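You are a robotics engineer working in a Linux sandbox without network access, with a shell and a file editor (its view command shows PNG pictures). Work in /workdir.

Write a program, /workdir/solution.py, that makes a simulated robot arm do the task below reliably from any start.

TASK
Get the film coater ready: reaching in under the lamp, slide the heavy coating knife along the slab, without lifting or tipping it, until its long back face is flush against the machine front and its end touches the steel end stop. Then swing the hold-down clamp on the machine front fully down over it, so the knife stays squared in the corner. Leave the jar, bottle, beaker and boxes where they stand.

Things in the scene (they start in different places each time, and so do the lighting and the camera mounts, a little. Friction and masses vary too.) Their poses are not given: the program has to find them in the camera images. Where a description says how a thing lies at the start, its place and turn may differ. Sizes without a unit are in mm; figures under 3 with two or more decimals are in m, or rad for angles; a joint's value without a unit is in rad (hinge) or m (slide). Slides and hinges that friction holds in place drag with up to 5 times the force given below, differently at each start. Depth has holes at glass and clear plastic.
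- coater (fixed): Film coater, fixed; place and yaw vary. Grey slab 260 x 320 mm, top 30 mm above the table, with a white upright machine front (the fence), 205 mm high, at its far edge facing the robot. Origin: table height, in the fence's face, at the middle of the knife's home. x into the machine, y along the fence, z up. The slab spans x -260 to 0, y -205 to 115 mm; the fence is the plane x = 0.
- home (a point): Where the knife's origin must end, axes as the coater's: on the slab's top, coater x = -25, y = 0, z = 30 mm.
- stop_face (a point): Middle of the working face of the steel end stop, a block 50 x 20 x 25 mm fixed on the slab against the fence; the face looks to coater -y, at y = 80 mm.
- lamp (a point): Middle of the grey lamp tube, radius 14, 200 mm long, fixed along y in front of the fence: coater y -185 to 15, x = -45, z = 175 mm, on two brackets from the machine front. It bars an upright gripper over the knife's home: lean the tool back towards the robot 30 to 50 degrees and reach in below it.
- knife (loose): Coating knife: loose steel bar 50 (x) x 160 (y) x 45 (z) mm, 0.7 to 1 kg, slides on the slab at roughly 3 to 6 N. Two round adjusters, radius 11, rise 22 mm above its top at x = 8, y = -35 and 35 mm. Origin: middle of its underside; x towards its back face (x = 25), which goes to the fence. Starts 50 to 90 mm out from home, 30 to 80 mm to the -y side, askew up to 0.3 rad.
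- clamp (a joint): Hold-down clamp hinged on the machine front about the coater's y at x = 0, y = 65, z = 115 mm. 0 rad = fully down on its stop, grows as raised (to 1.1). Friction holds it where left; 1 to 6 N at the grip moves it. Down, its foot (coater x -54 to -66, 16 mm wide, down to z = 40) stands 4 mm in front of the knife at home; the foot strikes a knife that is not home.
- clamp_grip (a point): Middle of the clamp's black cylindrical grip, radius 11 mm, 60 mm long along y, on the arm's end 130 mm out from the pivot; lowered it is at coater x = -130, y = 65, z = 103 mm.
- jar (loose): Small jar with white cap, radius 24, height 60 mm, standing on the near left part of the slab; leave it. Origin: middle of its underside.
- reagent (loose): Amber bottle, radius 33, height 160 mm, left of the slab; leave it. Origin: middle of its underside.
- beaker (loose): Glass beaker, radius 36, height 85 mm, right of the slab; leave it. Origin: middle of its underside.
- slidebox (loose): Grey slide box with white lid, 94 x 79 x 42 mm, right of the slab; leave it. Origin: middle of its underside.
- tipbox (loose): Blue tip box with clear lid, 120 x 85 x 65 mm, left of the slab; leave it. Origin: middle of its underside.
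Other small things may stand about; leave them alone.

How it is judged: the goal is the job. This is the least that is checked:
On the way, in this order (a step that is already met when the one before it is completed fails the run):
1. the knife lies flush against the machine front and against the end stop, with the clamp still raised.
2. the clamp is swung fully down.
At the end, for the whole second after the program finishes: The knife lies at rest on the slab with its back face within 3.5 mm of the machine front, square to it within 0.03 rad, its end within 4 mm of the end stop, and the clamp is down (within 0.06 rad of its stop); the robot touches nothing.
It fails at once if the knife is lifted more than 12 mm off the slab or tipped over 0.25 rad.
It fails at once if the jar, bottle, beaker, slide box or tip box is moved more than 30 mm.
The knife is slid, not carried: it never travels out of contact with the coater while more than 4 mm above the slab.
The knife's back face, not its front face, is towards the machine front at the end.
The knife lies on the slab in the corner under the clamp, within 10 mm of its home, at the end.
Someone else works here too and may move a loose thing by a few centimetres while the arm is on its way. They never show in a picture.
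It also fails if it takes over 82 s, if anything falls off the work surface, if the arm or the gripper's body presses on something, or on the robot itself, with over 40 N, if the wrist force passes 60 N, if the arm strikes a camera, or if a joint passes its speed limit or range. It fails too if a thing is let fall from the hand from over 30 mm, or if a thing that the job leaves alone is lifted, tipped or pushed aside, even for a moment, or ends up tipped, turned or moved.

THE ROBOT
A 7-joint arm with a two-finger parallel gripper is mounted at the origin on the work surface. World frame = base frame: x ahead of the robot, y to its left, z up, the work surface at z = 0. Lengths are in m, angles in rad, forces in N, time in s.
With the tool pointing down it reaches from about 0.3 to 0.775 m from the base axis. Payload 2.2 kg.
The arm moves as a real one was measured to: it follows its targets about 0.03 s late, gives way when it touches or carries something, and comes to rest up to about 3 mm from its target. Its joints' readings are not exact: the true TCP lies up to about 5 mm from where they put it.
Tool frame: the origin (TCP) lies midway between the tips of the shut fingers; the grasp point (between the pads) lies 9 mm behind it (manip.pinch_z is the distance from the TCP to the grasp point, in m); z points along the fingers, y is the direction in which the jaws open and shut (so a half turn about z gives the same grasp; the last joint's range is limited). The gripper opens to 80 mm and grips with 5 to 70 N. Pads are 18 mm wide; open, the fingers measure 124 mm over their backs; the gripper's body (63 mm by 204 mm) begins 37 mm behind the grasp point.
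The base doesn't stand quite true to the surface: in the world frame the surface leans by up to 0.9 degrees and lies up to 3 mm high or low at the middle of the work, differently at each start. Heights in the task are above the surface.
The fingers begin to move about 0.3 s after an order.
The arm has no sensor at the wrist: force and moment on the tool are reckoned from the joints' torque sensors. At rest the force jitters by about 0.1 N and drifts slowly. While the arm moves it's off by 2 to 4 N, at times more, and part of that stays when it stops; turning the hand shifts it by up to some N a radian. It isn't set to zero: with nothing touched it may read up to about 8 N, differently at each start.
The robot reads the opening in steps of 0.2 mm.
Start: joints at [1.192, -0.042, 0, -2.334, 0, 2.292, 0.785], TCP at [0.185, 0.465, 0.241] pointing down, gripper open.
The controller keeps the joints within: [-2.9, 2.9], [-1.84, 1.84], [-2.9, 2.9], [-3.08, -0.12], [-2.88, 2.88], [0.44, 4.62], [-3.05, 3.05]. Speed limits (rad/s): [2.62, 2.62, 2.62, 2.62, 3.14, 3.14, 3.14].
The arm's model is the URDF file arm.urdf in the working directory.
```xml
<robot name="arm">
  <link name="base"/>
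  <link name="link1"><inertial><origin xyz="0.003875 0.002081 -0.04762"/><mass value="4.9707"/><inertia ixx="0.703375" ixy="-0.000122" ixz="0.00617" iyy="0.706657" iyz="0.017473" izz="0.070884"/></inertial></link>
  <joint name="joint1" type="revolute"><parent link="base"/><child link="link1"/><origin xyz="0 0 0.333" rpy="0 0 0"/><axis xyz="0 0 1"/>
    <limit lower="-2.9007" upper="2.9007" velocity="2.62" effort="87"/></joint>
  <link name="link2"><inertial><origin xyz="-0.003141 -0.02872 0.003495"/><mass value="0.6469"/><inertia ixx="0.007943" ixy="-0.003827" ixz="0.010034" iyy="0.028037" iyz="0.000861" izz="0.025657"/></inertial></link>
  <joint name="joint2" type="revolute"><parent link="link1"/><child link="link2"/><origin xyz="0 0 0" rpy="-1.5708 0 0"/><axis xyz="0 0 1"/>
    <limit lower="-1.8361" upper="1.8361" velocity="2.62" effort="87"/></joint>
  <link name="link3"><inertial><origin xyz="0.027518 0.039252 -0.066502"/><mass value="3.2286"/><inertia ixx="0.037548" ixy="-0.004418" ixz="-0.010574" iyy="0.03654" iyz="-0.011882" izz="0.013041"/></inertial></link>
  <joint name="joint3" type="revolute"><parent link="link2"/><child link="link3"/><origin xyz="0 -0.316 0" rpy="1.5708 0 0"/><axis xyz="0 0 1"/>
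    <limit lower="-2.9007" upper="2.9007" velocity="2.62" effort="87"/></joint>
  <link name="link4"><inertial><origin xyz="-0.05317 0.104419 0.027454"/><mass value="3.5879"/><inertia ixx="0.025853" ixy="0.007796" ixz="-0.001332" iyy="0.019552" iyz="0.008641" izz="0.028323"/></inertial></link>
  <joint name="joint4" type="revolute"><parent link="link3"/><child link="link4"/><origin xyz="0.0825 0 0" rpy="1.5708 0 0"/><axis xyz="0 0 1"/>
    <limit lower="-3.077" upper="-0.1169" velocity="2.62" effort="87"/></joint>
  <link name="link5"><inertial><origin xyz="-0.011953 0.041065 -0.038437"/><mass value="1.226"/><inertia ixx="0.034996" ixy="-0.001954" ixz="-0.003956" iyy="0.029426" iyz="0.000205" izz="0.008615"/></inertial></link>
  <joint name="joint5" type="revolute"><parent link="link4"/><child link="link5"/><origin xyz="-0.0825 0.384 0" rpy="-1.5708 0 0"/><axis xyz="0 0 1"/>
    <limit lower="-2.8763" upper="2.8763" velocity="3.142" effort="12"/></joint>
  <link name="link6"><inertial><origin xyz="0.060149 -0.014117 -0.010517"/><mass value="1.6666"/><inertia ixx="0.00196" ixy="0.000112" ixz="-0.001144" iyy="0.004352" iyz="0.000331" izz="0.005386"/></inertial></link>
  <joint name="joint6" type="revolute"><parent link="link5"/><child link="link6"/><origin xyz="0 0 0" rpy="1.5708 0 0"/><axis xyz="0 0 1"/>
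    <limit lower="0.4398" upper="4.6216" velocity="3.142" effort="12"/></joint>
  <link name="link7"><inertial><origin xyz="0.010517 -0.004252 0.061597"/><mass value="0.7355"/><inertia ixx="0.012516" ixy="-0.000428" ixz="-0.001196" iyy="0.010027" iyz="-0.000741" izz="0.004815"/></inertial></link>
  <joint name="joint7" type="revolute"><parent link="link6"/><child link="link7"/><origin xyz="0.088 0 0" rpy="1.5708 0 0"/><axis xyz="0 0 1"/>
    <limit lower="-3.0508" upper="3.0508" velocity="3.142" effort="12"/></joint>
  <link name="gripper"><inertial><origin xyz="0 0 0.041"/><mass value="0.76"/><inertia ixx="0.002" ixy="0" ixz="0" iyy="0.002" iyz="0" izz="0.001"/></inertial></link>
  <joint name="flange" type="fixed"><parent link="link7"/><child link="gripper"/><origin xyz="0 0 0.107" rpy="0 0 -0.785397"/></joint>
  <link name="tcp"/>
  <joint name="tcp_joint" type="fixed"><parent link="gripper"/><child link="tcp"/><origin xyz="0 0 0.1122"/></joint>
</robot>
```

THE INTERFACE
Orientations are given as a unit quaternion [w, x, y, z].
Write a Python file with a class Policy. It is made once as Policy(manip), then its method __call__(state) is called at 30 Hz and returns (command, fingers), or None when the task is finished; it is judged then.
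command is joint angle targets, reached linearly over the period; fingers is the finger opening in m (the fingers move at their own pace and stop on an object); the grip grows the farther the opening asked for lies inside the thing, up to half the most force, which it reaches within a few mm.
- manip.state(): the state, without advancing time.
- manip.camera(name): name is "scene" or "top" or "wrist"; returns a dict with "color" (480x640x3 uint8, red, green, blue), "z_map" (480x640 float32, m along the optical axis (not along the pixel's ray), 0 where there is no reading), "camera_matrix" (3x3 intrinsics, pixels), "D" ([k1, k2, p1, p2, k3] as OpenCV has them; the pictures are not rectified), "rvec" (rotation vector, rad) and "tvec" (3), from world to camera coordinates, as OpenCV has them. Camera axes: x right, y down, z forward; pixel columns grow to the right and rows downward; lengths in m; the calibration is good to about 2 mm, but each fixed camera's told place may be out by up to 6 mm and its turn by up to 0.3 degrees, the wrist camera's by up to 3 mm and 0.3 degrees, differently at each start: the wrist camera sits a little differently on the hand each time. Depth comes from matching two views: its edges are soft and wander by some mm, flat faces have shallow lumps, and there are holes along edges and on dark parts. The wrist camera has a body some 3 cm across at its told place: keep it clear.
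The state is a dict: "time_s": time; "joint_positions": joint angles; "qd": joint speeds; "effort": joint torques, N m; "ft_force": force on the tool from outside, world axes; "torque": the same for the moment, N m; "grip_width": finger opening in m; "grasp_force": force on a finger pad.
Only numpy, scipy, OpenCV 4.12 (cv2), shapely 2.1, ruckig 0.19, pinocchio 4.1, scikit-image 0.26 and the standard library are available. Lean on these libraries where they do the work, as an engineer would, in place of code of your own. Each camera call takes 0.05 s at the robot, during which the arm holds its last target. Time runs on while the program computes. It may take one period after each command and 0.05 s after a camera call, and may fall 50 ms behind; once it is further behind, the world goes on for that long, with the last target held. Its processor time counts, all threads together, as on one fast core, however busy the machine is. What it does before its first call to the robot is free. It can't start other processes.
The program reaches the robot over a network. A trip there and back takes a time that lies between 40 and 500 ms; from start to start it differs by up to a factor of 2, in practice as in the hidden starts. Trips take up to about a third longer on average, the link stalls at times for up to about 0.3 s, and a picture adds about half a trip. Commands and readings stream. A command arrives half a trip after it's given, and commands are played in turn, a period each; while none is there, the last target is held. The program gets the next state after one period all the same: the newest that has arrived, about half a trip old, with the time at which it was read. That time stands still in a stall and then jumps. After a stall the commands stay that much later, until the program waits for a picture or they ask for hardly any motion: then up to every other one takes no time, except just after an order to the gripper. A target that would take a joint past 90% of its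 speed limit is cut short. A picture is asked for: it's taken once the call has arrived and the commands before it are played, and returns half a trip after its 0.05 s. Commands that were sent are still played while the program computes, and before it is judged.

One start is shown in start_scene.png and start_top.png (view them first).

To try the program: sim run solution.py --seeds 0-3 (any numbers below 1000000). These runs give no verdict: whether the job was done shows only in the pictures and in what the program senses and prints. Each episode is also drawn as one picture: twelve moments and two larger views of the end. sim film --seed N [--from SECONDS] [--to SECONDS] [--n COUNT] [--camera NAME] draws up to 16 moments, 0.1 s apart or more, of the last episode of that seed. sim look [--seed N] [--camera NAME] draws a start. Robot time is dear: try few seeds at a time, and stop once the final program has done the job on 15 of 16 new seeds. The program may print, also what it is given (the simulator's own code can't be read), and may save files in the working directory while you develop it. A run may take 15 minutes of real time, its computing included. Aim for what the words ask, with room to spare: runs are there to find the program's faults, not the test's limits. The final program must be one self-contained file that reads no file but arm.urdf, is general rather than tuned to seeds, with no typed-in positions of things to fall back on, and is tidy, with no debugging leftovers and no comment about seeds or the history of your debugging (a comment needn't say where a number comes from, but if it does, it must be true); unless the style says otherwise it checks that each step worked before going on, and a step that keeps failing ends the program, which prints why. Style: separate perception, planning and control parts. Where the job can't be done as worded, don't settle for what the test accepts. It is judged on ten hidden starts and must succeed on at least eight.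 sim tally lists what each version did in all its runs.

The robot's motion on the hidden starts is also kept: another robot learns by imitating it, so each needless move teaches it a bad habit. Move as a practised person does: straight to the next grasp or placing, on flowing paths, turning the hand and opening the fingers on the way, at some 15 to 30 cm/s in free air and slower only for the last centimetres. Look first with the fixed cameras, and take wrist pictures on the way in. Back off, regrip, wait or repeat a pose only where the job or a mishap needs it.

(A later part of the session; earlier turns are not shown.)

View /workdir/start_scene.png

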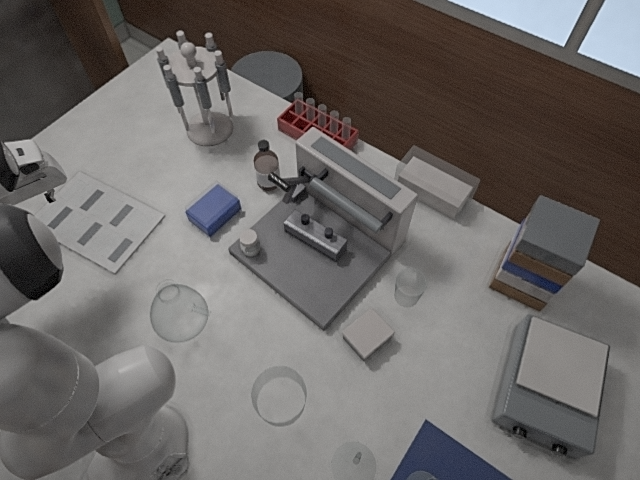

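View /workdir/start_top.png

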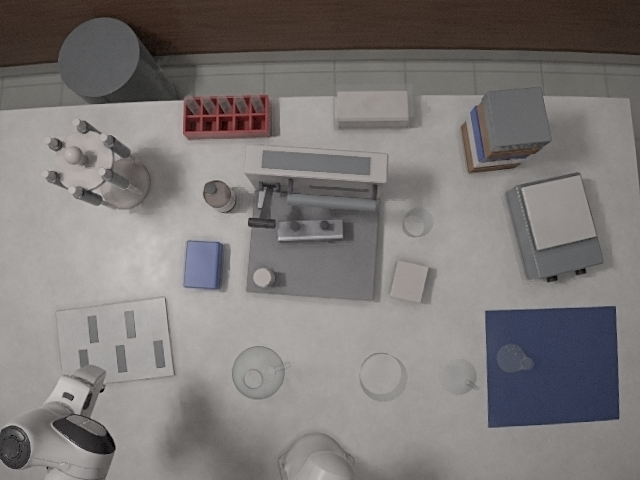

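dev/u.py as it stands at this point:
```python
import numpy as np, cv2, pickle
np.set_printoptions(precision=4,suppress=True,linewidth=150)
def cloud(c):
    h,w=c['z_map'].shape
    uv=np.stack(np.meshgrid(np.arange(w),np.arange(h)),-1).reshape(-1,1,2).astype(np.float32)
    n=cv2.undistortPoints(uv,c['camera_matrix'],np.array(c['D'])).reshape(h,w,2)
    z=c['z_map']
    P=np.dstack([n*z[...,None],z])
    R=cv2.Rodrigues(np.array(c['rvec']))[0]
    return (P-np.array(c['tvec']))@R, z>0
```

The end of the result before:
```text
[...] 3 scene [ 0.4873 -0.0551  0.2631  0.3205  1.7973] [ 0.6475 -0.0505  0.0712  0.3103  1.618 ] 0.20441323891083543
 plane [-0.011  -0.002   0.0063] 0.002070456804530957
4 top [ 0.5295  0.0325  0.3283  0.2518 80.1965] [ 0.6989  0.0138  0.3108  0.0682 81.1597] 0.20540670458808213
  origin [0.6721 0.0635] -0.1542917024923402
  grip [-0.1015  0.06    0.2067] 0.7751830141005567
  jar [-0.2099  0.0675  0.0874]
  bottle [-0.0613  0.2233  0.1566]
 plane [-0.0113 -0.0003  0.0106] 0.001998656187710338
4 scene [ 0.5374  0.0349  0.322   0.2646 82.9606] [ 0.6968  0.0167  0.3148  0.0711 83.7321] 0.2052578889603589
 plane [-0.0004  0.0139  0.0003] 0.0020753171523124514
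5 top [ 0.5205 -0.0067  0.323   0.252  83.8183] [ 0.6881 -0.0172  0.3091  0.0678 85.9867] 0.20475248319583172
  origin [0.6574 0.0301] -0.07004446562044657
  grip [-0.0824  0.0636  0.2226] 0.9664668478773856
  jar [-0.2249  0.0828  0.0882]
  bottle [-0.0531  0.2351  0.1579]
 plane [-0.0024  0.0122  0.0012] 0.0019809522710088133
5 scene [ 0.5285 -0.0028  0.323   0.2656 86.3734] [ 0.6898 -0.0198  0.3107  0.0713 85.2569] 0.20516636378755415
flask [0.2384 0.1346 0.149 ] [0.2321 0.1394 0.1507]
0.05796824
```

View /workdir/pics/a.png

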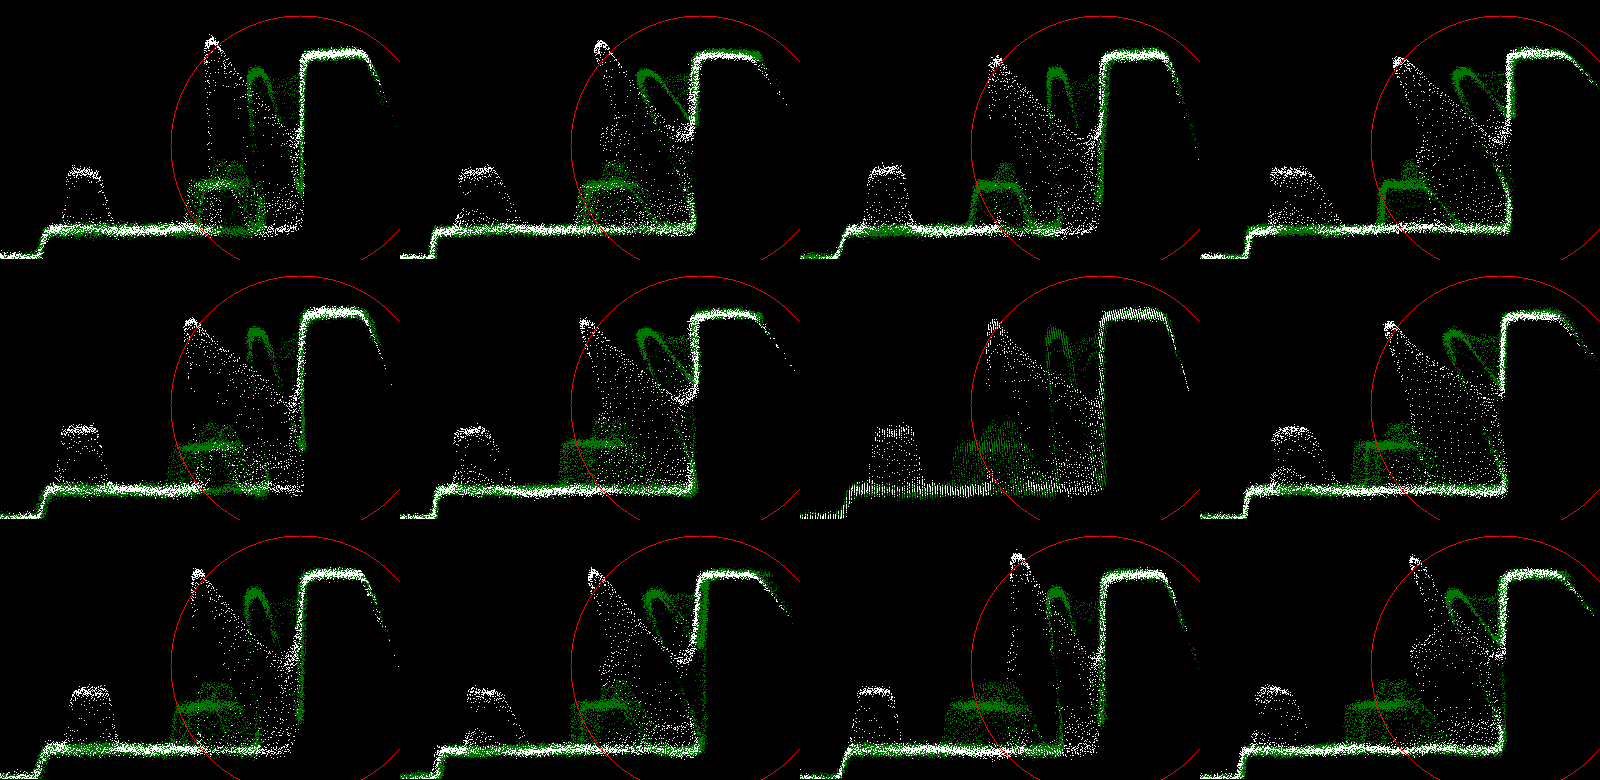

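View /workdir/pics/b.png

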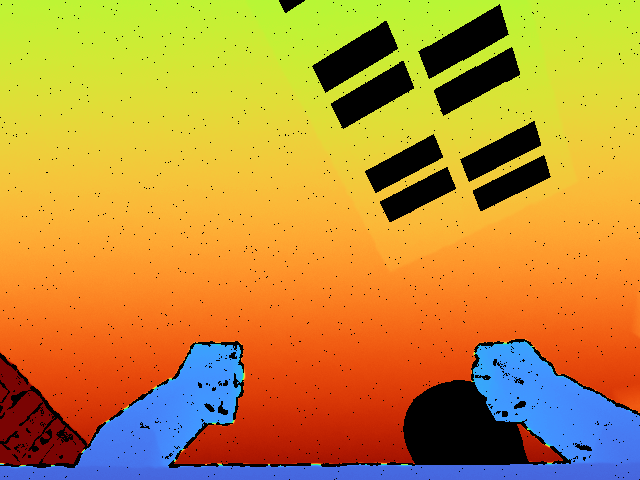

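```bash
cd /workdir; cat > dev/v3.py <<'E'
from u import *
import pinocchio as pin
m=pin.buildModelFromUrdf('arm.urdf');da=m.createData()
im=np.zeros((1000,1500,3),np.uint8)
for s in range(6):
    d=pickle.load(open(f'data/s{s}.pkl','rb'))
    pin.framesForwardKinematics(m,da,d['state']['joint_positions']);T=da.oMf[m.getFrameId('tcp')]
    c=d['wrist'];P,v=cloud(c);v&=c['z_map']<.16
    Q=(P[v]-T.translation)@T.rotation*1000;col=np.clip(c['color'][v]*2.+40,0,255)
    R=cv2.Rodrigues(np.array(c['rvec']))[0];print(s,'cam',T.rotation.T@(-R.T@c['tvec']-T.translation))
    for sg in(1,-1):
        t=Q[(Q[:,2]>-16)&(Q[:,1]*sg>0)];print('  x',np.percentile(t[:,0],[2,50,90,98]),'y',np.percentile(t[:,1],[2,50,98]),'z',np.percentile(t[:,2],98))
    if s==0:
        for (a,b,ox,oy) in((1,2,600,600),(1,0,600,780),(0,2,1280,600)):
            u=(Q[:,a]*7+ox).astype(int);w=(Q[:,b]*7+oy).astype(int);k=(u>=0)&(u<1500)&(w>=0)&(w<1000);im[w[k],u[k]]=col[k]
            for i in range(-8,9):
                for j in range(-6 if b==2 else -2,1 if b==2 else 3):
                    if a==1 or abs(i)<2: cv2.circle(im,(ox+70*i,oy+70*j),2 if i or j else 5,(0,0,255),-1)
cv2.imwrite('pics/a.png',im)
E
python3 dev/v3.py
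```

View /workdir/pics/a.png

```text
0 cam [ 0.0796 -0.0134 -0.0907]
  x [-21.9121   5.9308   8.6185   9.0863] y [41.186  43.7227 73.0386] z 8.439543910770116
  x [-33.0823   7.8029   8.6521   9.0474] y [-70.7746 -43.3909 -37.9183] z 16.761110256198087
1 cam [ 0.0796 -0.0134 -0.0907]
  x [-31.2564   6.9324   9.1155   9.5412] y [38.3049 42.3586 72.5972] z 12.581327983891974
  x [-33.605    7.8416   8.9006   9.34  ] y [-67.0332 -46.2406 -41.3233] z 15.731773232661373
2 cam [ 0.0796 -0.0135 -0.0907]
  x [-18.4777   4.1066   7.7958   8.2437] y [40.4563 43.8986 69.2274] z 10.39097222546274
  x [-33.8846   5.7243   7.7424   8.2327] y [-65.1802 -43.9151 -38.8449] z 12.324370870876514
3 cam [ 0.0796 -0.0135 -0.0907]
  x [-30.2993   8.0119  10.0412  10.4907] y [40.9502 44.7643 75.0494] z 16.4379781032033
  x [-29.4868   9.0571   9.9759  10.3624] y [-64.9475 -43.9304 -39.0388] z 12.966550507652292
4 cam [ 0.0796 -0.0135 -0.0907]
  x [-17.3413   5.1832  10.5189  11.032 ] y [40.2786 44.7228 67.6239] z 13.364037761072115
  x [-25.1856   6.5901  10.4001  10.827 ] y [-61.4165 -44.2143 -38.982 ] z 13.280722007568587
5 cam [ 0.0796 -0.0135 -0.0907]
  x [-12.5204   6.6476  11.526   11.9887] y [41.1755 45.5632 61.6256] z 9.610346555819634
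  x [-25.0092   8.9133  11.7876  12.1957] y [-62.9224 -43.725  -38.336 ] z 14.028388010371819
```

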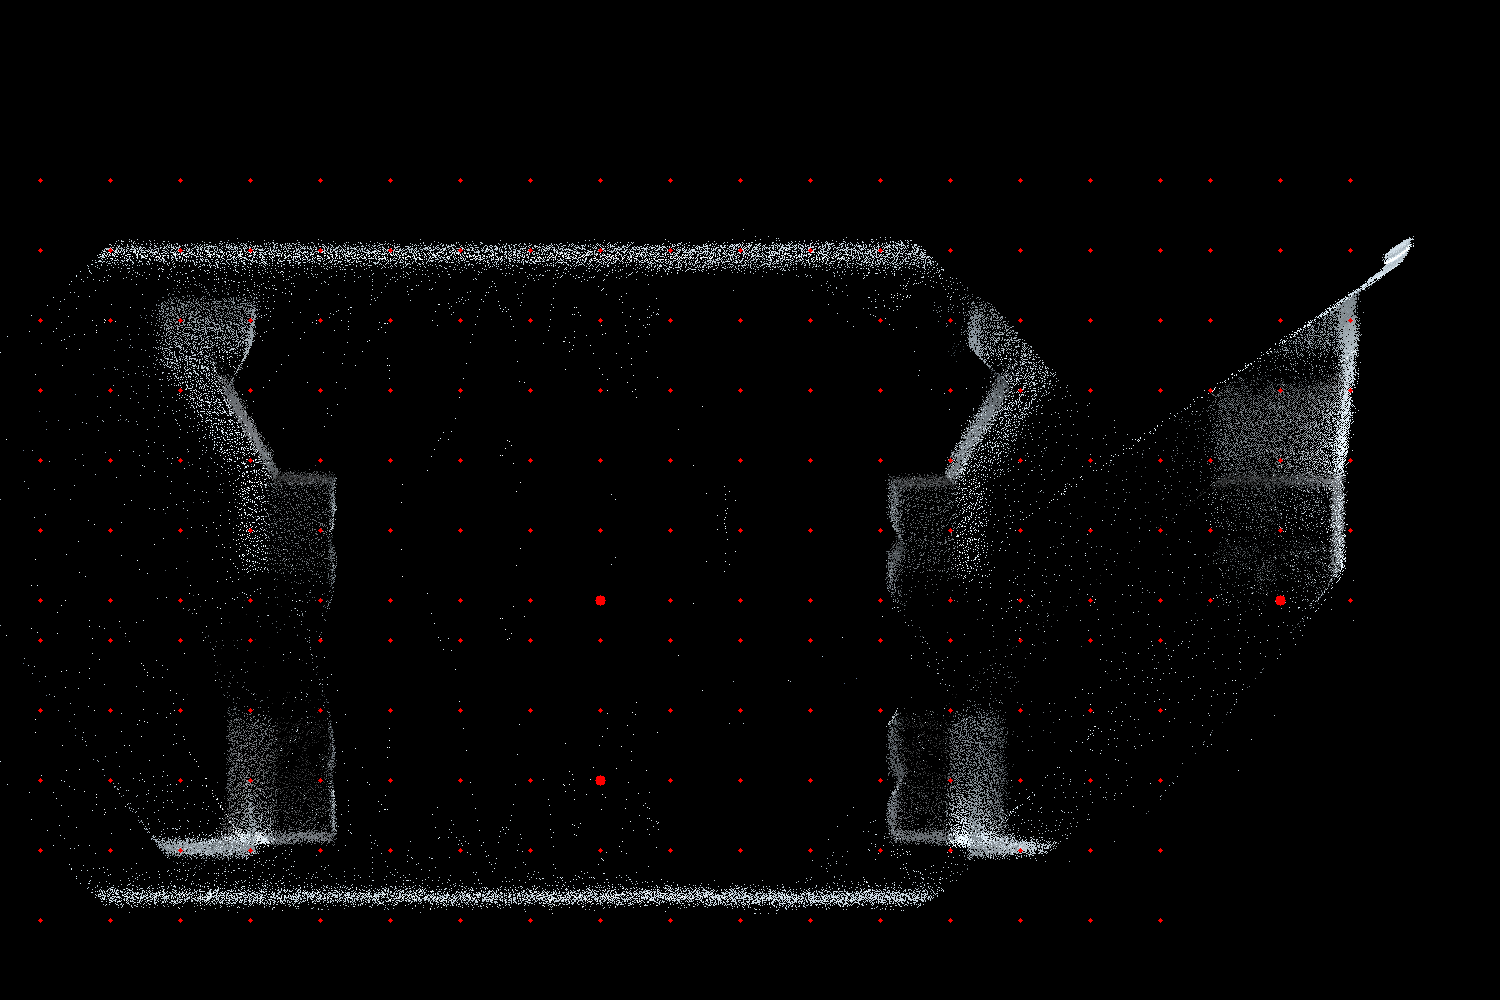

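```bash
cd /workdir; cat > dev/post.py <<'E'
import numpy as np, itertools
from scipy.spatial.transform import Rotation as Ro
np.set_printoptions(precision=1,suppress=True,linewidth=150)
def boxpts(lo,hi,s=4):
    g=np.stack(np.meshgrid(*[np.linspace(a,b,max(2,int((b-a)/s)+1)) for a,b in zip(lo,hi)]),-1).reshape(-1,3)
    return g[(np.isclose(g,lo)|np.isclose(g,hi)).any(1)]
def sbox(P,lo,hi):
    q=np.maximum(np.array(lo)-P,P-np.array(hi));return np.linalg.norm(np.maximum(q,0),axis=1)+np.minimum(q.max(1),0)
def cy(P,x,z,r,y0,y1):
    return np.hypot(np.maximum(np.hypot(P[:,0]-x,P[:,2]-z)-r,0),np.maximum(np.maximum(y0-P[:,1],P[:,1]-y1),0))
BODY=boxpts([-31.5,-102,-112],[31.5,102,-46])
def Rz(a): return Ro.from_euler('z',a,degrees=True).as_matrix()
def clampd(P,a):
    Q=(P-[0,65,115])@Ro.from_euler('y',a).as_matrix()
    return min(sbox(Q,[-66,-8,-75],[-54,8,0]).min(),sbox(Q,[-130,-8,-18],[0,8,6]).min(),cy(Q,-130,-12,11,-30,30).min())
def ev(th,ph,ps,w,zc=55,ky=0,kyaw=0,kx=None):
    R=Ro.from_euler('ZXY',[ps,ph,-th],degrees=True).as_matrix()@np.diag([-1,1,-1])
    F=boxpts([-9,w/2,-18],[9,w/2+13,0],2)@R.T;E=boxpts([-9,-w/2-13,-18],[9,-w/2,0],2)@R.T
    f=F[F[:,0].argmax()];tx=-25-f[0];E2=E[E[:,0]+tx>-25]
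    if not len(E2):return None
    e=E2[E2[:,1].argmax()];t=np.array([tx,-80-e[1],zc])
    if kx is None:kx=-25*np.cos(np.radians(kyaw))-80*abs(np.sin(np.radians(kyaw)))
    K=Rz(kyaw);W=lambda P:(P@R.T+t)@K.T+[kx,ky,0]
    B=W(BODY);C=W(np.array([[80,-13.4,-91]]))[0]
    Bk=BODY@R.T+t
    return dict(depth=E[:,0].max()+tx+25,fy=f[1]+t[1],fz=f[2]+zc,ex=e[0]+tx,ez=e[2]+zc,low=min(E[:,2].min(),F[:,2].min())+zc-30,fence=-B[:,0].max(),lamp=cy(B,-45,175,14,-185,15).min(),clamp=min(clampd(B,a) for a in(.62,.8,1.)),cam=C[2]-45,knife=min(sbox(Bk,[-25,-80,30],[25,80,75]).min(),sbox(Bk,[-3,-46,30],[19,46,97]).min()))
def sh(k,r):print(k,' '.join(f'{a}={b:.0f}' for a,b in r.items()))
if __name__=='__main__':
  out=[]
  for k in itertools.product((35,40,45,50),(-10,0,10,20),(8,12,16,20,24),(40,50,60,70,80)):
    r=ev(*k)
    if r and r['depth']>=12: out.append((min(r[n] for n in('fence','lamp','clamp','cam','knife')),k,r))
  out.sort(key=lambda o:-o[0])
  for w in (40,50,60,70,80):
    for o in [o for o in out if o[1][3]==w][:5]: sh(o[1],o[2])
    print()
E
python3 dev/post.py
```

```text
(40, 10, 16, 40) depth=14 fy=-42 fz=64 ex=-14 ez=57 low=14 fence=26 lamp=25 clamp=27 cam=26 knife=26
(40, 20, 16, 40) depth=14 fy=-44 fz=67 ex=-24 ez=46 low=8 fence=26 lamp=33 clamp=40 cam=23 knife=25
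(35, 20, 16, 40) depth=14 fy=-44 fz=67 ex=-15 ez=53 low=9 fence=21 lamp=23 clamp=40 cam=32 knife=24
(45, 0, 16, 40) depth=15 fy=-42 fz=61 ex=-14 ez=61 low=19 fence=32 lamp=22 clamp=24 cam=18 knife=29
(40, 10, 20, 40) depth=18 fy=-43 fz=64 ex=-12 ez=57 low=14 fence=18 lamp=20 clamp=31 cam=26 knife=25

(35, 20, 12, 50) depth=12 fy=-34 fz=68 ex=-24 ez=46 low=7 fence=29 lamp=24 clamp=33 cam=32 knife=23
(40, 20, 12, 50) depth=12 fy=-35 fz=69 ex=-25 ez=45 low=7 fence=34 lamp=29 clamp=33 cam=23 knife=24
(40, 20, 16, 50) depth=16 fy=-35 fz=69 ex=-25 ez=42 low=7 fence=24 lamp=32 clamp=36 cam=23 knife=22
(40, 10, 16, 50) depth=17 fy=-33 fz=65 ex=-11 ez=56 low=13 fence=25 lamp=24 clamp=22 cam=26 knife=24
(35, 20, 16, 50) depth=16 fy=-35 fz=68 ex=-12 ez=51 low=7 fence=20 lamp=22 clamp=36 cam=32 knife=22

(40, 20, 12, 60) depth=14 fy=-26 fz=71 ex=-24 ez=42 low=5 fence=33 lamp=28 clamp=29 cam=23 knife=22
(35, 20, 12, 60) depth=14 fy=-25 fz=70 ex=-23 ez=43 low=5 fence=28 lamp=23 clamp=29 cam=32 knife=21
(40, 20, 16, 60) depth=19 fy=-26 fz=71 ex=-24 ez=39 low=5 fence=23 lamp=30 clamp=32 cam=23 knife=20
(35, 20, 16, 60) depth=19 fy=-26 fz=70 ex=-9 ez=50 low=5 fence=19 lamp=21 clamp=32 cam=32 knife=19
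(40, 10, 16, 60) depth=20 fy=-23 fz=66 ex=-9 ez=55 low=12 fence=24 lamp=23 clamp=18 cam=26 knife=22

(40, 20, 12, 70) depth=16 fy=-17 fz=72 ex=-24 ez=39 low=3 fence=32 lamp=28 clamp=25 cam=23 knife=19
(35, 20, 12, 70) depth=16 fy=-16 fz=72 ex=-25 ez=39 low=4 fence=27 lamp=23 clamp=25 cam=32 knife=18
(40, 20, 16, 70) depth=21 fy=-17 fz=72 ex=-21 ez=38 low=3 fence=22 lamp=29 clamp=28 cam=23 knife=17
(35, 20, 16, 70) depth=21 fy=-17 fz=72 ex=-7 ez=48 low=4 fence=17 lamp=20 clamp=29 cam=32 knife=17
(45, 10, 16, 70) depth=23 fy=-14 fz=67 ex=-6 ez=55 low=10 fence=26 lamp=31 clamp=16 cam=15 knife=20

(40, 20, 8, 80) depth=12 fy=-7 fz=74 ex=-24 ez=40 low=1 fence=41 lamp=26 clamp=18 cam=23 knife=20
(35, 20, 8, 80) depth=12 fy=-7 fz=74 ex=-25 ez=40 low=2 fence=37 lamp=21 clamp=18 cam=32 knife=19
(40, 20, 12, 80) depth=18 fy=-7 fz=74 ex=-24 ez=36 low=1 fence=31 lamp=27 clamp=21 cam=23 knife=17
(35, 20, 12, 80) depth=18 fy=-7 fz=74 ex=-25 ez=36 low=2 fence=26 lamp=22 clamp=21 cam=32 knife=16
(45, 10, 20, 80) depth=31 fy=-6 fz=68 ex=2 ez=54 low=10 fence=15 lamp=25 clamp=17 cam=15 knife=15
```

```bash
cd /workdir; cat > dev/p2.py <<'E'
from post import *
for k in [(40,10,12,80),(40,12,14,80),(40,12,14,72),(42,12,15,72),(42,12,15,66)]:
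    sh(k,ev(*k,zc=53)); sh('  +17',ev(*k,zc=53,ky=-15,kyaw=17)); sh('  +9',ev(*k,zc=53,ky=-15,kyaw=9));sh('  -17',ev(*k,zc=53,ky=-15,kyaw=-17));sh('  -9',ev(*k,zc=53,ky=-15,kyaw=-9))
for y in(-17,0,17):
  for l in (28,32,36): sh((l,y),ev(l,12,14,72,zc=53,ky=-30,kyaw=y,kx=-75))
E
python3 dev/p2.py
cat > dev/sim2d.py <<'E'
import numpy as np
def run(fy,ex,keep,sup,N=400):
    g=np.random.default_rng(0);U=lambda a,b:g.uniform(a,b,N)
    p=(-25-U(50,90))+1j*(-U(30,80));a=U(-.3,.3);muf=U(.5,1.2);muw=U(.3,.6);Fs=U(3,6)
    p0=p+U(-2.5,2.5)+1j*U(-3,3);a0=a+U(-.02,.02);v=np.zeros(N,complex);w=np.zeros(N)
    a1=a0*keep;gx=lambda a:-25*np.cos(a)-80*abs(np.sin(a));dt=4e-4;T=4.;slip=np.zeros((4,N));lost=np.zeros(N,bool);mind=np.full(N,99.);maxd=-mind;err=U(0,3);ymax=-mind
    for t in np.arange(-.3,T,dt):
        if t<0: hp=p0+t*30*(1+1j)*np.exp(1j*a0);ha=a0
        elif t<2: s=t/2;ha=a0+(a1-a0)*s;hp=p0+(gx(a1)-15j-p0)*s
        elif t<3: s=t-2;ha=a1*(1-s);hp=gx(ha)+err*s-15j+7j*s
        else: s=t-3;ha=0*a0;hp=-25+err-8j*(1-s)
        e=np.exp(1j*a);F=0;M=0
        f=[hp+np.exp(1j*ha)*c for c in(-25+1j*fy,ex-80j)]
        if t==-.3: fo=f
        def con(i,r,n,pen,vr,mu):
            fn=3*np.maximum(pen,0);slip[i]=np.clip(slip[i]+3*dt*(vr/(1j*n)).real,-mu*fn,mu*fn);ff=n*(fn+1j*slip[i]);return ff,(r.conj()*ff).imag
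        for i in(0,1):
            r=f[i]-p;l=r/e;pen=l.real+25 if i==0 else l.imag+80
            if i and t>0: mind=np.minimum(mind,l.real+25);maxd=np.maximum(maxd,l.real+25)
            ff,m=con(i,r,e*(1,1j)[i],pen,(f[i]-fo[i])/dt-v-1j*w*r,muf);F+=ff;M+=m
        fo=f
        for i,c in enumerate((25+80j,25-80j)):
            r=e*c;ff,m=con(2+i,r,-1+0j,(p+r).real*4,-v-1j*w*r,muw);F+=ff;M+=m
        for c in(25+80j,25-80j,-25+80j,-25-80j):
            r=e*c*sup;u=v+1j*w*r;ff=-Fs/4*u/np.maximum(abs(u),5);F+=ff;M+=(r.conj()*ff).imag
        v=v+F/.85*1000*dt;w=w+M/(.85*4000)*1000*dt;p=p+v*dt;a=a+w*dt
        if t<2: ymax=np.maximum(ymax,(p+e*(25+80j)).imag)
    print(f'fy {fy} keep {keep} sup {sup}: min depth {np.percentile(mind,[0,2,50]).round(1)} max {maxd.max():.1f} ymax {ymax.max():.1f} final yaw {abs(a).max():.3f} x {p.real.min():.1f} y {p.imag.min():.1f}')
for fy in(-6,-13):
  for keep in(1,.6,.3):
    for sup in(1,.55): run(fy,-7,keep,sup)
E
python3 dev/sim2d.py
```

```text
(40, 10, 12, 80) depth=19 fy=-3 fz=66 ex=-9 ez=52 low=8 fence=31 lamp=30 clamp=5 cam=24 knife=19
  +17 depth=19 fy=-3 fz=66 ex=-9 ez=52 low=8 fence=9 lamp=18 clamp=40 cam=24 knife=19
  +9 depth=19 fy=-3 fz=66 ex=-9 ez=52 low=8 fence=20 lamp=23 clamp=30 cam=24 knife=19
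  -17 depth=19 fy=-3 fz=66 ex=-9 ez=52 low=8 fence=80 lamp=49 clamp=0 cam=24 knife=19
  -9 depth=19 fy=-3 fz=66 ex=-9 ez=52 low=8 fence=67 lamp=44 clamp=7 cam=24 knife=19
(40, 12, 14, 80) depth=22 fy=-4 fz=67 ex=-6 ez=50 low=6 fence=26 lamp=29 clamp=10 cam=23 knife=16
  +17 depth=22 fy=-4 fz=67 ex=-6 ez=50 low=6 fence=4 lamp=19 clamp=43 cam=23 knife=16
  +9 depth=22 fy=-4 fz=67 ex=-6 ez=50 low=6 fence=14 lamp=23 clamp=34 cam=23 knife=16
  -17 depth=22 fy=-4 fz=67 ex=-6 ez=50 low=6 fence=82 lamp=48 clamp=3 cam=23 knife=16
  -9 depth=22 fy=-4 fz=67 ex=-6 ez=50 low=6 fence=62 lamp=43 clamp=12 cam=23 knife=16
(40, 12, 14, 72) depth=20 fy=-12 fz=66 ex=-8 ez=51 low=7 fence=27 lamp=29 clamp=14 cam=23 knife=18
  +17 depth=20 fy=-12 fz=66 ex=-8 ez=51 low=7 fence=4 lamp=18 clamp=46 cam=23 knife=18
  +9 depth=20 fy=-12 fz=66 ex=-8 ez=51 low=7 fence=15 lamp=23 clamp=37 cam=23 knife=18
  -17 depth=20 fy=-12 fz=66 ex=-8 ez=51 low=7 fence=84 lamp=49 clamp=6 cam=23 knife=18
  -9 depth=20 fy=-12 fz=66 ex=-8 ez=51 low=7 fence=63 lamp=44 clamp=16 cam=23 knife=18
(42, 12, 15, 72) depth=22 fy=-12 fz=66 ex=-7 ez=51 low=7 fence=26 lamp=31 clamp=15 cam=19 knife=18
  +17 depth=22 fy=-12 fz=66 ex=-7 ez=51 low=7 fence=3 lamp=20 clamp=48 cam=19 knife=18
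  +9 depth=22 fy=-12 fz=66 ex=-7 ez=51 low=7 fence=14 lamp=25 clamp=40 cam=19 knife=18
  -17 depth=22 fy=-12 fz=66 ex=-7 ez=51 low=7 fence=87 lamp=51 clamp=9 cam=19 knife=18
  -9 depth=22 fy=-12 fz=66 ex=-7 ez=51 low=7 fence=63 lamp=46 clamp=17 cam=19 knife=18
(42, 12, 15, 66) depth=20 fy=-18 fz=66 ex=-8 ez=52 low=8 fence=27 lamp=32 clamp=18 cam=19 knife=19
  +17 depth=20 fy=-18 fz=66 ex=-8 ez=52 low=8 fence=3 lamp=20 clamp=51 cam=19 knife=19
  +9 depth=20 fy=-18 fz=66 ex=-8 ez=52 low=8 fence=14 lamp=25 clamp=42 cam=19 knife=19
  -17 depth=20 fy=-18 fz=66 ex=-8 ez=52 low=8 fence=88 lamp=52 clamp=11 cam=19 knife=19
  -9 depth=20 fy=-18 fz=66 ex=-8 ez=52 low=8 fence=64 lamp=47 clamp=20 cam=19 knife=19
(28, -17) depth=20 fy=-12 fz=65 ex=-8 ez=50 low=9 fence=101 lamp=58 clamp=23 cam=47 knife=17
(32, -17) depth=20 fy=-12 fz=65 ex=-8 ez=50 low=8 fence=105 lamp=62 clamp=24 cam=39 knife=17
(36, -17) depth=20 fy=-12 fz=66 ex=-8 ez=51 low=8 fence=108 lamp=65 clamp=26 cam=31 knife=18
(28, 0) depth=20 fy=-12 fz=65 ex=-8 ez=50 low=9 fence=66 lamp=46 clamp=39 cam=47 knife=17
(32, 0) depth=20 fy=-12 fz=65 ex=-8 ez=50 low=8 fence=70 lamp=53 clamp=41 cam=39 knife=17
(36, 0) depth=20 fy=-12 fz=66 ex=-8 ez=51 low=8 fence=73 lamp=60 clamp=44 cam=31 knife=18
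(28, 17) depth=20 fy=-12 fz=65 ex=-8 ez=50 low=9 fence=22 lamp=15 clamp=54 cam=47 knife=17
(32, 17) depth=20 fy=-12 fz=65 ex=-8 ez=50 low=8 fence=25 lamp=19 clamp=57 cam=39 knife=17
(36, 17) depth=20 fy=-12 fz=66 ex=-8 ez=51 low=8 fence=28 lamp=25 clamp=60 cam=31 knife=18
fy -6 keep 1 sup 1: min depth [-0.8  4.4 17.1] max 31.3 ymax 76.8 final yaw 0.022 x -26.5 y -3.0
fy -6 keep 1 sup 0.55: min depth [-15.8  -7.1  17. ] max 31.5 ymax 86.3 final yaw 0.024 x -26.6 y -3.2
fy -6 keep 0.6 sup 1: min depth [-7.4 -0.3 17. ] max 31.0 ymax 78.8 final yaw 0.022 x -26.5 y -3.2
fy -6 keep 0.6 sup 0.55: min depth [-21.2 -10.2  16.9] max 31.5 ymax 89.4 final yaw 0.023 x -26.6 y -3.3
fy -6 keep 0.3 sup 1: min depth [-11.4  -3.6  16.8] max 31.6 ymax 80.0 final yaw 0.026 x -26.8 y -3.3
fy -6 keep 0.3 sup 0.55: min depth [-24.4 -12.3  16.8] max 31.6 ymax 90.6 final yaw 0.030 x -27.0 y -3.5
fy -13 keep 1 sup 1: min depth [-8.6 -4.9 16.1] max 28.0 ymax 83.1 final yaw 0.043 x -28.0 y -3.0
fy -13 keep 1 sup 0.55: min depth [-23.6 -19.7  15.9] max 29.1 ymax 93.8 final yaw 0.104 x -32.3 y -3.2
fy -13 keep 0.6 sup 1: min depth [-11.8  -8.   15.7] max 29.8 ymax 85.0 final yaw 0.034 x -27.4 y -3.3
fy -13 keep 0.6 sup 0.55: min depth [-26.1 -22.4  15.6] max 30.2 ymax 94.8 final yaw 0.099 x -32.0 y -3.3
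fy -13 keep 0.3 sup 1: min depth [-15.5 -11.   15.5] max 30.8 ymax 87.0 final yaw 0.028 x -26.9 y -3.4
fy -13 keep 0.3 sup 0.55: min depth [-26.1 -23.6  15.5] max 30.6 ymax 95.6 final yaw 0.069 x -29.9 y -3.4
```

```bash
cd /workdir; cat > dev/ik.py <<'E'
import numpy as np, pinocchio as pin, itertools
from scipy.spatial.transform import Rotation as Ro
np.set_printoptions(precision=2,suppress=True,linewidth=170)
m=pin.buildModelFromUrdf('arm.urdf');d=m.createData();f=m.getFrameId('tcp')
lo,hi=m.lowerPositionLimit,m.upperPositionLimit
def ik(T,q):
    for i in range(200):
        J=pin.computeFrameJacobian(m,d,q,f,pin.LOCAL_WORLD_ALIGNED);M=pin.updateFramePlacement(m,d,f)
        e=np.r_[T.translation-M.translation,pin.log3(T.rotation@M.rotation.T)]
        g=-np.array([0,0,1,0,.5,0,0])*q+8*(np.maximum(lo+.4-q,0)-np.maximum(q-hi+.4,0))
        g*=.1
        dq=g+J.T@np.linalg.solve(J@J.T+1e-6*np.eye(6),e-J@g);q=q+dq*min(1,.1/abs(dq).max()) if abs(dq).max()>1e-9 else q
    return q,np.linalg.norm(e),np.linalg.svd(J)[1][-1],d.oMi[6].translation.copy()
for cx,cy,cyaw in[(.6,-.07,.16),(.6,.1,.16),(.6,.1,-.16),(.65,.1,-.16),(.65,.1,0),(.7,-.07,.16),(.7,-.07,-.16)]:
  print(cx,cy,cyaw)
  for name,p,yaw,bank,lean in[('stand+',(-.17,-.15,.1),32,10,28),('stand-',(-.2,-.065,.1),-2,10,28),('touch+',(-.125,-.125,.053),32,10,28),('touch-',(-.15,-.065,.053),-2,10,28),('home',(-.045,-.042,.053),15,10,40),('clampup',(-.11,.065,.26),0,0,30),('clampdn',(-.125,.065,.095),0,0,30)]:
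    C=pin.SE3(Ro.from_euler('z',cyaw).as_matrix(),np.array([cx,cy,0]))
    T=C*pin.SE3(Ro.from_euler('ZXY',[yaw,bank,-lean],degrees=True).as_matrix()@np.diag([-1.,1,-1]),np.array(p))
    q,e,s,w=ik(T,np.array([0,0,0,-2.4,0,2.9,-2.36]));print('  ',name.ljust(8),q,f'{e:.4f} {s:.3f}',w)
E
python3 dev/ik.py
```

```text
0.6 -0.07 0.16
   stand+   [-2.03  1.45  1.38 -2.22 -1.14  2.11 -3.02] 0.0000 0.219 [ 0.32 -0.33  0.27]
   stand-   [-1.83  0.55  1.1  -2.73 -0.61  3.16 -2.67] 0.0000 0.085 [ 0.24 -0.19  0.26]
   touch+   [-1.84  1.4   1.24 -2.15 -1.14  2.28 -2.99] 0.0000 0.212 [ 0.36 -0.3   0.22]
   touch-   [ 1.2   1.98 -1.36 -2.56  2.5   1.26 -3.65] 0.0000 0.188 [ 0.33 -0.12  0.25]
   home     [-1.38  1.    0.88 -2.27 -0.83  3.15 -2.72] 0.0000 0.143 [ 0.37 -0.19  0.17]
   clampup  [ 0.3  -0.29 -0.37 -2.74  0.11  2.98 -2.7 ] 0.0000 0.104 [ 0.3  -0.02  0.41]
   clampdn  [ 1.72  1.87 -1.35 -2.7   2.37  1.62 -3.47] 0.0000 0.179 [0.31 0.03 0.27]
0.6 0.1 0.16
   stand+   [-1.79  0.99  1.24 -2.53 -0.99  2.65 -2.8 ] 0.0000 0.156 [ 0.32 -0.18  0.26]
   stand-   [ 1.85  1.83 -1.35 -2.86  2.37  1.47 -3.37] 0.0000 0.154 [0.26 0.03 0.28]
   touch+   [-1.45  0.93  1.01 -2.41 -0.92  2.84 -2.78] 0.0000 0.153 [ 0.36 -0.15  0.21]
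   touch-   [ 1.74  1.84 -1.27 -2.67  2.47  1.56 -3.36] 0.0000 0.187 [0.31 0.04 0.23]
   home     [ 1.53  1.87 -1.32 -2.41  2.67  1.55 -3.59] 0.0000 0.215 [0.39 0.04 0.21]
   clampup  [ 0.17 -0.2   0.1  -2.68 -0.26  2.99 -2.  ] 0.0000 0.108 [0.31 0.09 0.41]
   clampdn  [ 0.49  0.3  -0.1  -2.71  0.25  3.53 -2.37] 0.0000 0.112 [0.28 0.12 0.24]
0.6 0.1 -0.16
   stand+   [ 0.    0.06 -0.03 -2.7   1.61  2.8  -4.28] 0.0000 0.099 [ 0.32 -0.01  0.32]
   stand-   [ 0.21  0.16  0.   -2.98  0.09  3.66 -2.  ] 0.0000 0.127 [0.21 0.05 0.25]
   touch+   [ 1.63  1.98 -1.29 -2.67  2.54  1.27 -3.6 ] 0.0000 0.175 [ 0.32 -0.01  0.25]
   touch-   [ 0.15  0.42 -0.   -2.79  0.02  3.72 -1.99] 0.0000 0.171 [0.26 0.04 0.2 ]
   home     [-0.07  0.62  0.09 -2.48 -0.26  3.81 -2.15] 0.0000 0.183 [0.35 0.01 0.16]
   clampup  [ 0.27 -0.11  0.07 -2.5  -0.71  2.77 -1.23] 0.0000 0.138 [0.35 0.13 0.43]
   clampdn  [ 0.38  0.3  -0.09 -2.38 -1.63  2.95 -0.32] 0.0000 0.090 [0.4  0.12 0.3 ]
0.65 0.1 -0.16
   stand+   [-1.4   0.52  1.05 -2.71 -0.51  3.21 -2.66] 0.0000 0.086 [ 0.3  -0.09  0.26]
   stand-   [ 0.18  0.22 -0.01 -2.84  0.06  3.58 -2.  ] 0.0000 0.125 [0.26 0.05 0.25]
   touch+   [-0.98  0.63  0.72 -2.53 -0.45  3.28 -2.66] 0.0000 0.123 [ 0.34 -0.07  0.21]
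   touch-   [ 0.12  0.45 -0.   -2.65  0.    3.62 -2.  ] 0.0000 0.168 [0.31 0.04 0.2 ]
   home     [-0.11  0.68  0.12 -2.33 -0.28  3.7  -2.14] 0.0000 0.177 [0.4  0.01 0.16]
   clampup  [ 0.33  0.02 -0.01 -2.35 -0.68  2.77 -1.29] 0.0000 0.152 [0.39 0.13 0.43]
   clampdn  [ 0.52  0.4  -0.27 -2.26 -1.41  3.02 -0.52] 0.0000 0.079 [0.43 0.11 0.3 ]
0.65 0.1 0
   stand+   [-1.55  0.73  1.12 -2.56 -0.74  2.95 -2.73] 0.0000 0.122 [ 0.33 -0.14  0.26]
   stand-   [ 1.85  1.68 -1.38 -2.73  2.27  1.74 -3.2 ] 0.0000 0.187 [0.3  0.08 0.27]
   touch+   [-1.19  0.78  0.86 -2.41 -0.68  3.06 -2.72] 0.0000 0.141 [ 0.37 -0.11  0.21]
   touch-   [-0.17  0.47  0.13 -2.62 -0.26  3.58 -2.08] 0.0000 0.144 [ 0.32 -0.01  0.2 ]
   home     [-0.37  0.72  0.3  -2.28 -0.52  3.61 -2.22] 0.0000 0.146 [ 0.41 -0.03  0.16]
   clampup  [ 0.25 -0.03  0.02 -2.45 -0.55  2.89 -1.58] 0.0000 0.119 [0.38 0.1  0.42]
   clampdn  [ 0.84  0.43 -0.41 -2.5   0.33  3.37 -2.2 ] 0.0000 0.105 [0.34 0.15 0.24]
0.7 -0.07 0.16
   stand+   [-1.71  1.42  1.35 -1.93 -1.05  2.15 -3.03] 0.0000 0.195 [ 0.42 -0.33  0.27]
   stand-   [-1.44  0.61  0.93 -2.46 -0.42  3.1  -2.69] 0.0000 0.125 [ 0.34 -0.19  0.26]
   touch+   [-1.54  1.41  1.23 -1.84 -1.03  2.27 -3.02] 0.0000 0.184 [ 0.46 -0.3   0.22]
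   touch-   [-1.13  0.73  0.7  -2.29 -0.39  3.15 -2.68] 0.0000 0.166 [ 0.39 -0.18  0.21]
   home     [-1.2   1.15  0.91 -1.95 -0.75  3.   -2.75] 0.0000 0.172 [ 0.47 -0.19  0.17]
   clampup  [-0.09  0.01  0.07 -2.41  0.41  2.92 -2.91] 0.0000 0.118 [ 0.4  -0.01  0.41]
   clampdn  [-0.4   0.43  0.28 -2.46 -0.23  3.38 -2.46] 0.0000 0.119 [ 0.38 -0.05  0.24]
0.7 -0.07 -0.16
   stand+   [-1.71  0.91  1.12 -2.33 -0.79  2.75 -2.78] 0.0000 0.176 [ 0.34 -0.25  0.26]
   stand-   [ 1.39  1.7  -1.43 -2.57  2.25  1.67 -3.32] 0.0000 0.210 [ 0.36 -0.03  0.28]
   touch+   [-1.43  0.95  0.93 -2.18 -0.75  2.85 -2.77] 0.0000 0.193 [ 0.39 -0.23  0.21]
   touch-   [-0.63  0.55  0.31 -2.45 -0.31  3.44 -2.2 ] 0.0000 0.138 [ 0.36 -0.11  0.2 ]
   home     [-0.84  0.86  0.57 -2.12 -0.38  3.41 -2.56] 0.0000 0.181 [ 0.44 -0.13  0.17]
   clampup  [ 0.03  0.07 -0.04 -2.35 -0.35  2.92 -1.87] 0.0000 0.123 [ 0.42 -0.    0.41]
   clampdn  [ 0.34  0.46 -0.26 -2.39  0.16  3.35 -2.23] 0.0000 0.130 [0.4  0.03 0.24]
```

```bash
cd /workdir; python3 - <<'E'
s=open('dev/ik.py').read()
s=s.replace("g*=.1","g*=0;J[:,2]=0").replace("np.array([0,0,0,-2.4,0,2.9,-2.36])","np.array([0,0.4,0,-2.4,-.4 if lean else 0,3.7 if lean else 2.6,-2.1])").replace(",0,0,30)",",0,0,0)")
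open('dev/ik.py','w').write(s)
E
python3 dev/ik.py
```

```text
0.6 -0.07 0.16
   stand+   [-0.76  0.8   0.   -1.61 -2.51  4.1  -1.07] 0.0000 0.137 [ 0.44 -0.41  0.26]
   stand-   [-0.79  0.4   0.   -2.39 -1.86  3.65 -1.28] 0.0000 0.073 [ 0.29 -0.29  0.26]
   touch+   [-0.67  0.92  0.   -1.51 -2.47  4.04 -1.04] 0.0000 0.123 [ 0.48 -0.38  0.22]
   touch-   [-0.7   0.58  0.   -2.28 -1.68  3.61 -1.39] 0.0000 0.059 [ 0.33 -0.28  0.21]
   home     [-0.57  0.81  0.   -1.92 -1.7   3.8  -1.44] 0.0000 0.092 [ 0.43 -0.28  0.17]
   clampup  [-0.05 -0.12  0.   -2.37 -0.    2.25 -2.56] 0.0000 0.221 [ 0.39 -0.02  0.48]
   clampdn  [-0.06  0.19  0.   -2.51 -0.    2.7  -2.57] 0.0000 0.228 [ 0.38 -0.02  0.31]
0.6 0.1 0.16
   stand+   [-0.52  0.56  0.   -2.07 -2.27  3.84 -1.14] 0.0000 0.137 [ 0.43 -0.25  0.26]
   stand-   [-0.33  0.22  0.   -2.83 -0.89  3.6  -1.86] 0.0000 0.063 [ 0.25 -0.09  0.25]
   touch+   [-0.42  0.71  0.   -1.95 -2.19  3.79 -1.14] 0.0000 0.116 [ 0.47 -0.21  0.22]
   touch-   [-0.23  0.45  0.   -2.66 -0.7   3.64 -1.96] 0.0000 0.094 [ 0.3  -0.07  0.2 ]
   home     [-0.21  0.69  0.   -2.27 -1.03  3.75 -1.85] 0.0000 0.099 [ 0.41 -0.09  0.16]
   clampup  [ 0.3  -0.06  0.   -2.3  -0.    2.24 -2.22] 0.0000 0.216 [0.4  0.12 0.48]
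   clampdn  [ 0.3   0.24  0.   -2.44 -0.    2.68 -2.22] 0.0000 0.226 [0.38 0.12 0.31]
0.6 0.1 -0.16
   stand+   [-0.51  0.32  0.   -2.59 -1.64  3.63 -1.52] 0.0000 0.060 [ 0.3  -0.17  0.25]
   stand-   [ 0.21  0.16  0.   -2.98  0.09  3.66 -2.  ] 0.0000 0.125 [0.21 0.05 0.25]
   touch+   [-0.4   0.51  0.   -2.48 -1.39  3.61 -1.69] 0.0000 0.057 [ 0.34 -0.14  0.2 ]
   touch-   [ 0.14  0.42  0.   -2.79  0.02  3.72 -1.99] 0.0000 0.171 [0.26 0.04 0.2 ]
   home     [ 0.    0.62  0.   -2.48 -0.32  3.82 -2.07] 0.0000 0.177 [0.35 0.   0.16]
   clampup  [ 0.35  0.03  0.   -2.2  -0.    2.22 -1.85] 0.0000 0.209 [0.42 0.15 0.48]
   clampdn  [ 0.36  0.31  0.   -2.33 -0.    2.63 -1.83] 0.0000 0.220 [0.4  0.15 0.31]
0.65 0.1 -0.16
   stand+   [-0.44  0.41  0.   -2.38 -1.82  3.62 -1.25] 0.0000 0.066 [ 0.37 -0.17  0.26]
   stand-   [ 0.18  0.22  0.   -2.84  0.07  3.58 -2.01] 0.0000 0.124 [0.26 0.05 0.25]
   touch+   [-0.36  0.59  0.   -2.23 -1.68  3.59 -1.31] 0.0000 0.055 [ 0.42 -0.16  0.21]
   touch-   [ 0.12  0.45  0.   -2.65  0.    3.62 -2.  ] 0.0000 0.161 [0.31 0.04 0.2 ]
   home     [-0.01  0.68  0.   -2.32 -0.39  3.72 -2.  ] 0.0000 0.153 [ 0.4  -0.    0.16]
   clampup  [ 0.32  0.16  0.   -2.02 -0.    2.18 -1.88] 0.0000 0.194 [0.47 0.15 0.48]
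   clampdn  [ 0.33  0.41  0.   -2.16 -0.    2.56 -1.87] 0.0000 0.207 [0.45 0.16 0.31]
0.65 0.1 0
   stand+   [-0.45  0.53  0.   -2.12 -2.14  3.75 -1.06] 0.0000 0.109 [ 0.44 -0.21  0.26]
   stand-   [-0.09  0.24  0.   -2.8  -0.45  3.56 -1.91] 0.0000 0.090 [ 0.27 -0.02  0.25]
   touch+   [-0.37  0.7   0.   -1.96 -2.08  3.71 -1.04] 0.0000 0.092 [ 0.48 -0.19  0.22]
   touch-   [-0.06  0.47  0.   -2.61 -0.39  3.6  -1.94] 0.0000 0.121 [ 0.32 -0.02  0.2 ]
   home     [-0.12  0.71  0.   -2.22 -0.78  3.69 -1.86] 0.0000 0.105 [ 0.43 -0.05  0.16]
   clampup  [ 0.3   0.11  0.   -2.09 -0.    2.2  -2.06] 0.0000 0.199 [0.46 0.14 0.48]
   clampdn  [ 0.3   0.37  0.   -2.22 -0.    2.59 -2.05] 0.0000 0.212 [0.44 0.14 0.31]
0.7 -0.07 0.16
   stand+   [-0.63  1.09  0.   -1.04 -2.57  4.28 -0.79] 0.0000 0.073 [ 0.56 -0.4   0.27]
   stand-   [-0.61  0.58  0.   -1.99 -2.13  3.67 -0.79] 0.0000 0.087 [ 0.43 -0.3   0.28]
   touch+   [-0.54  1.32  0.   -0.71 -2.58  4.32 -0.67] 0.0000 0.030 [ 0.6  -0.37  0.23]
   touch-   [-0.54  0.76  0.   -1.79 -2.13  3.65 -0.72] 0.0000 0.076 [ 0.48 -0.29  0.23]
   home     [-0.46  1.05  0.   -1.32 -2.05  3.85 -0.87] 0.0000 0.074 [ 0.58 -0.28  0.2 ]
   clampup  [-0.04  0.16  0.   -2.02 -0.    2.18 -2.56] 0.0000 0.193 [ 0.49 -0.02  0.48]
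   clampdn  [-0.05  0.4   0.   -2.16 -0.    2.56 -2.56] 0.0000 0.207 [ 0.48 -0.02  0.31]
0.7 -0.07 -0.16
   stand+   [-0.65  0.7   0.   -1.77 -2.33  3.87 -0.85] 0.0000 0.126 [ 0.46 -0.34  0.27]
   stand-   [-0.46  0.34  0.   -2.55 -0.97  3.48 -1.58] 0.0000 0.042 [ 0.32 -0.16  0.25]
   touch+   [-0.57  0.87  0.   -1.58 -2.33  3.85 -0.78] 0.0000 0.108 [ 0.51 -0.32  0.23]
   touch-   [-0.41  0.55  0.   -2.37 -0.84  3.49 -1.66] 0.0000 0.053 [ 0.37 -0.16  0.2 ]
   home     [-0.42  0.83  0.   -1.88 -1.28  3.61 -1.43] 0.0000 0.056 [ 0.48 -0.21  0.17]
   clampup  [ 0.02  0.22  0.   -1.94 -0.    2.16 -2.18] 0.0000 0.186 [0.51 0.01 0.48]
   clampdn  [ 0.02  0.45  0.   -2.08 -0.    2.53 -2.17] 0.0000 0.200 [0.5  0.01 0.31]
```

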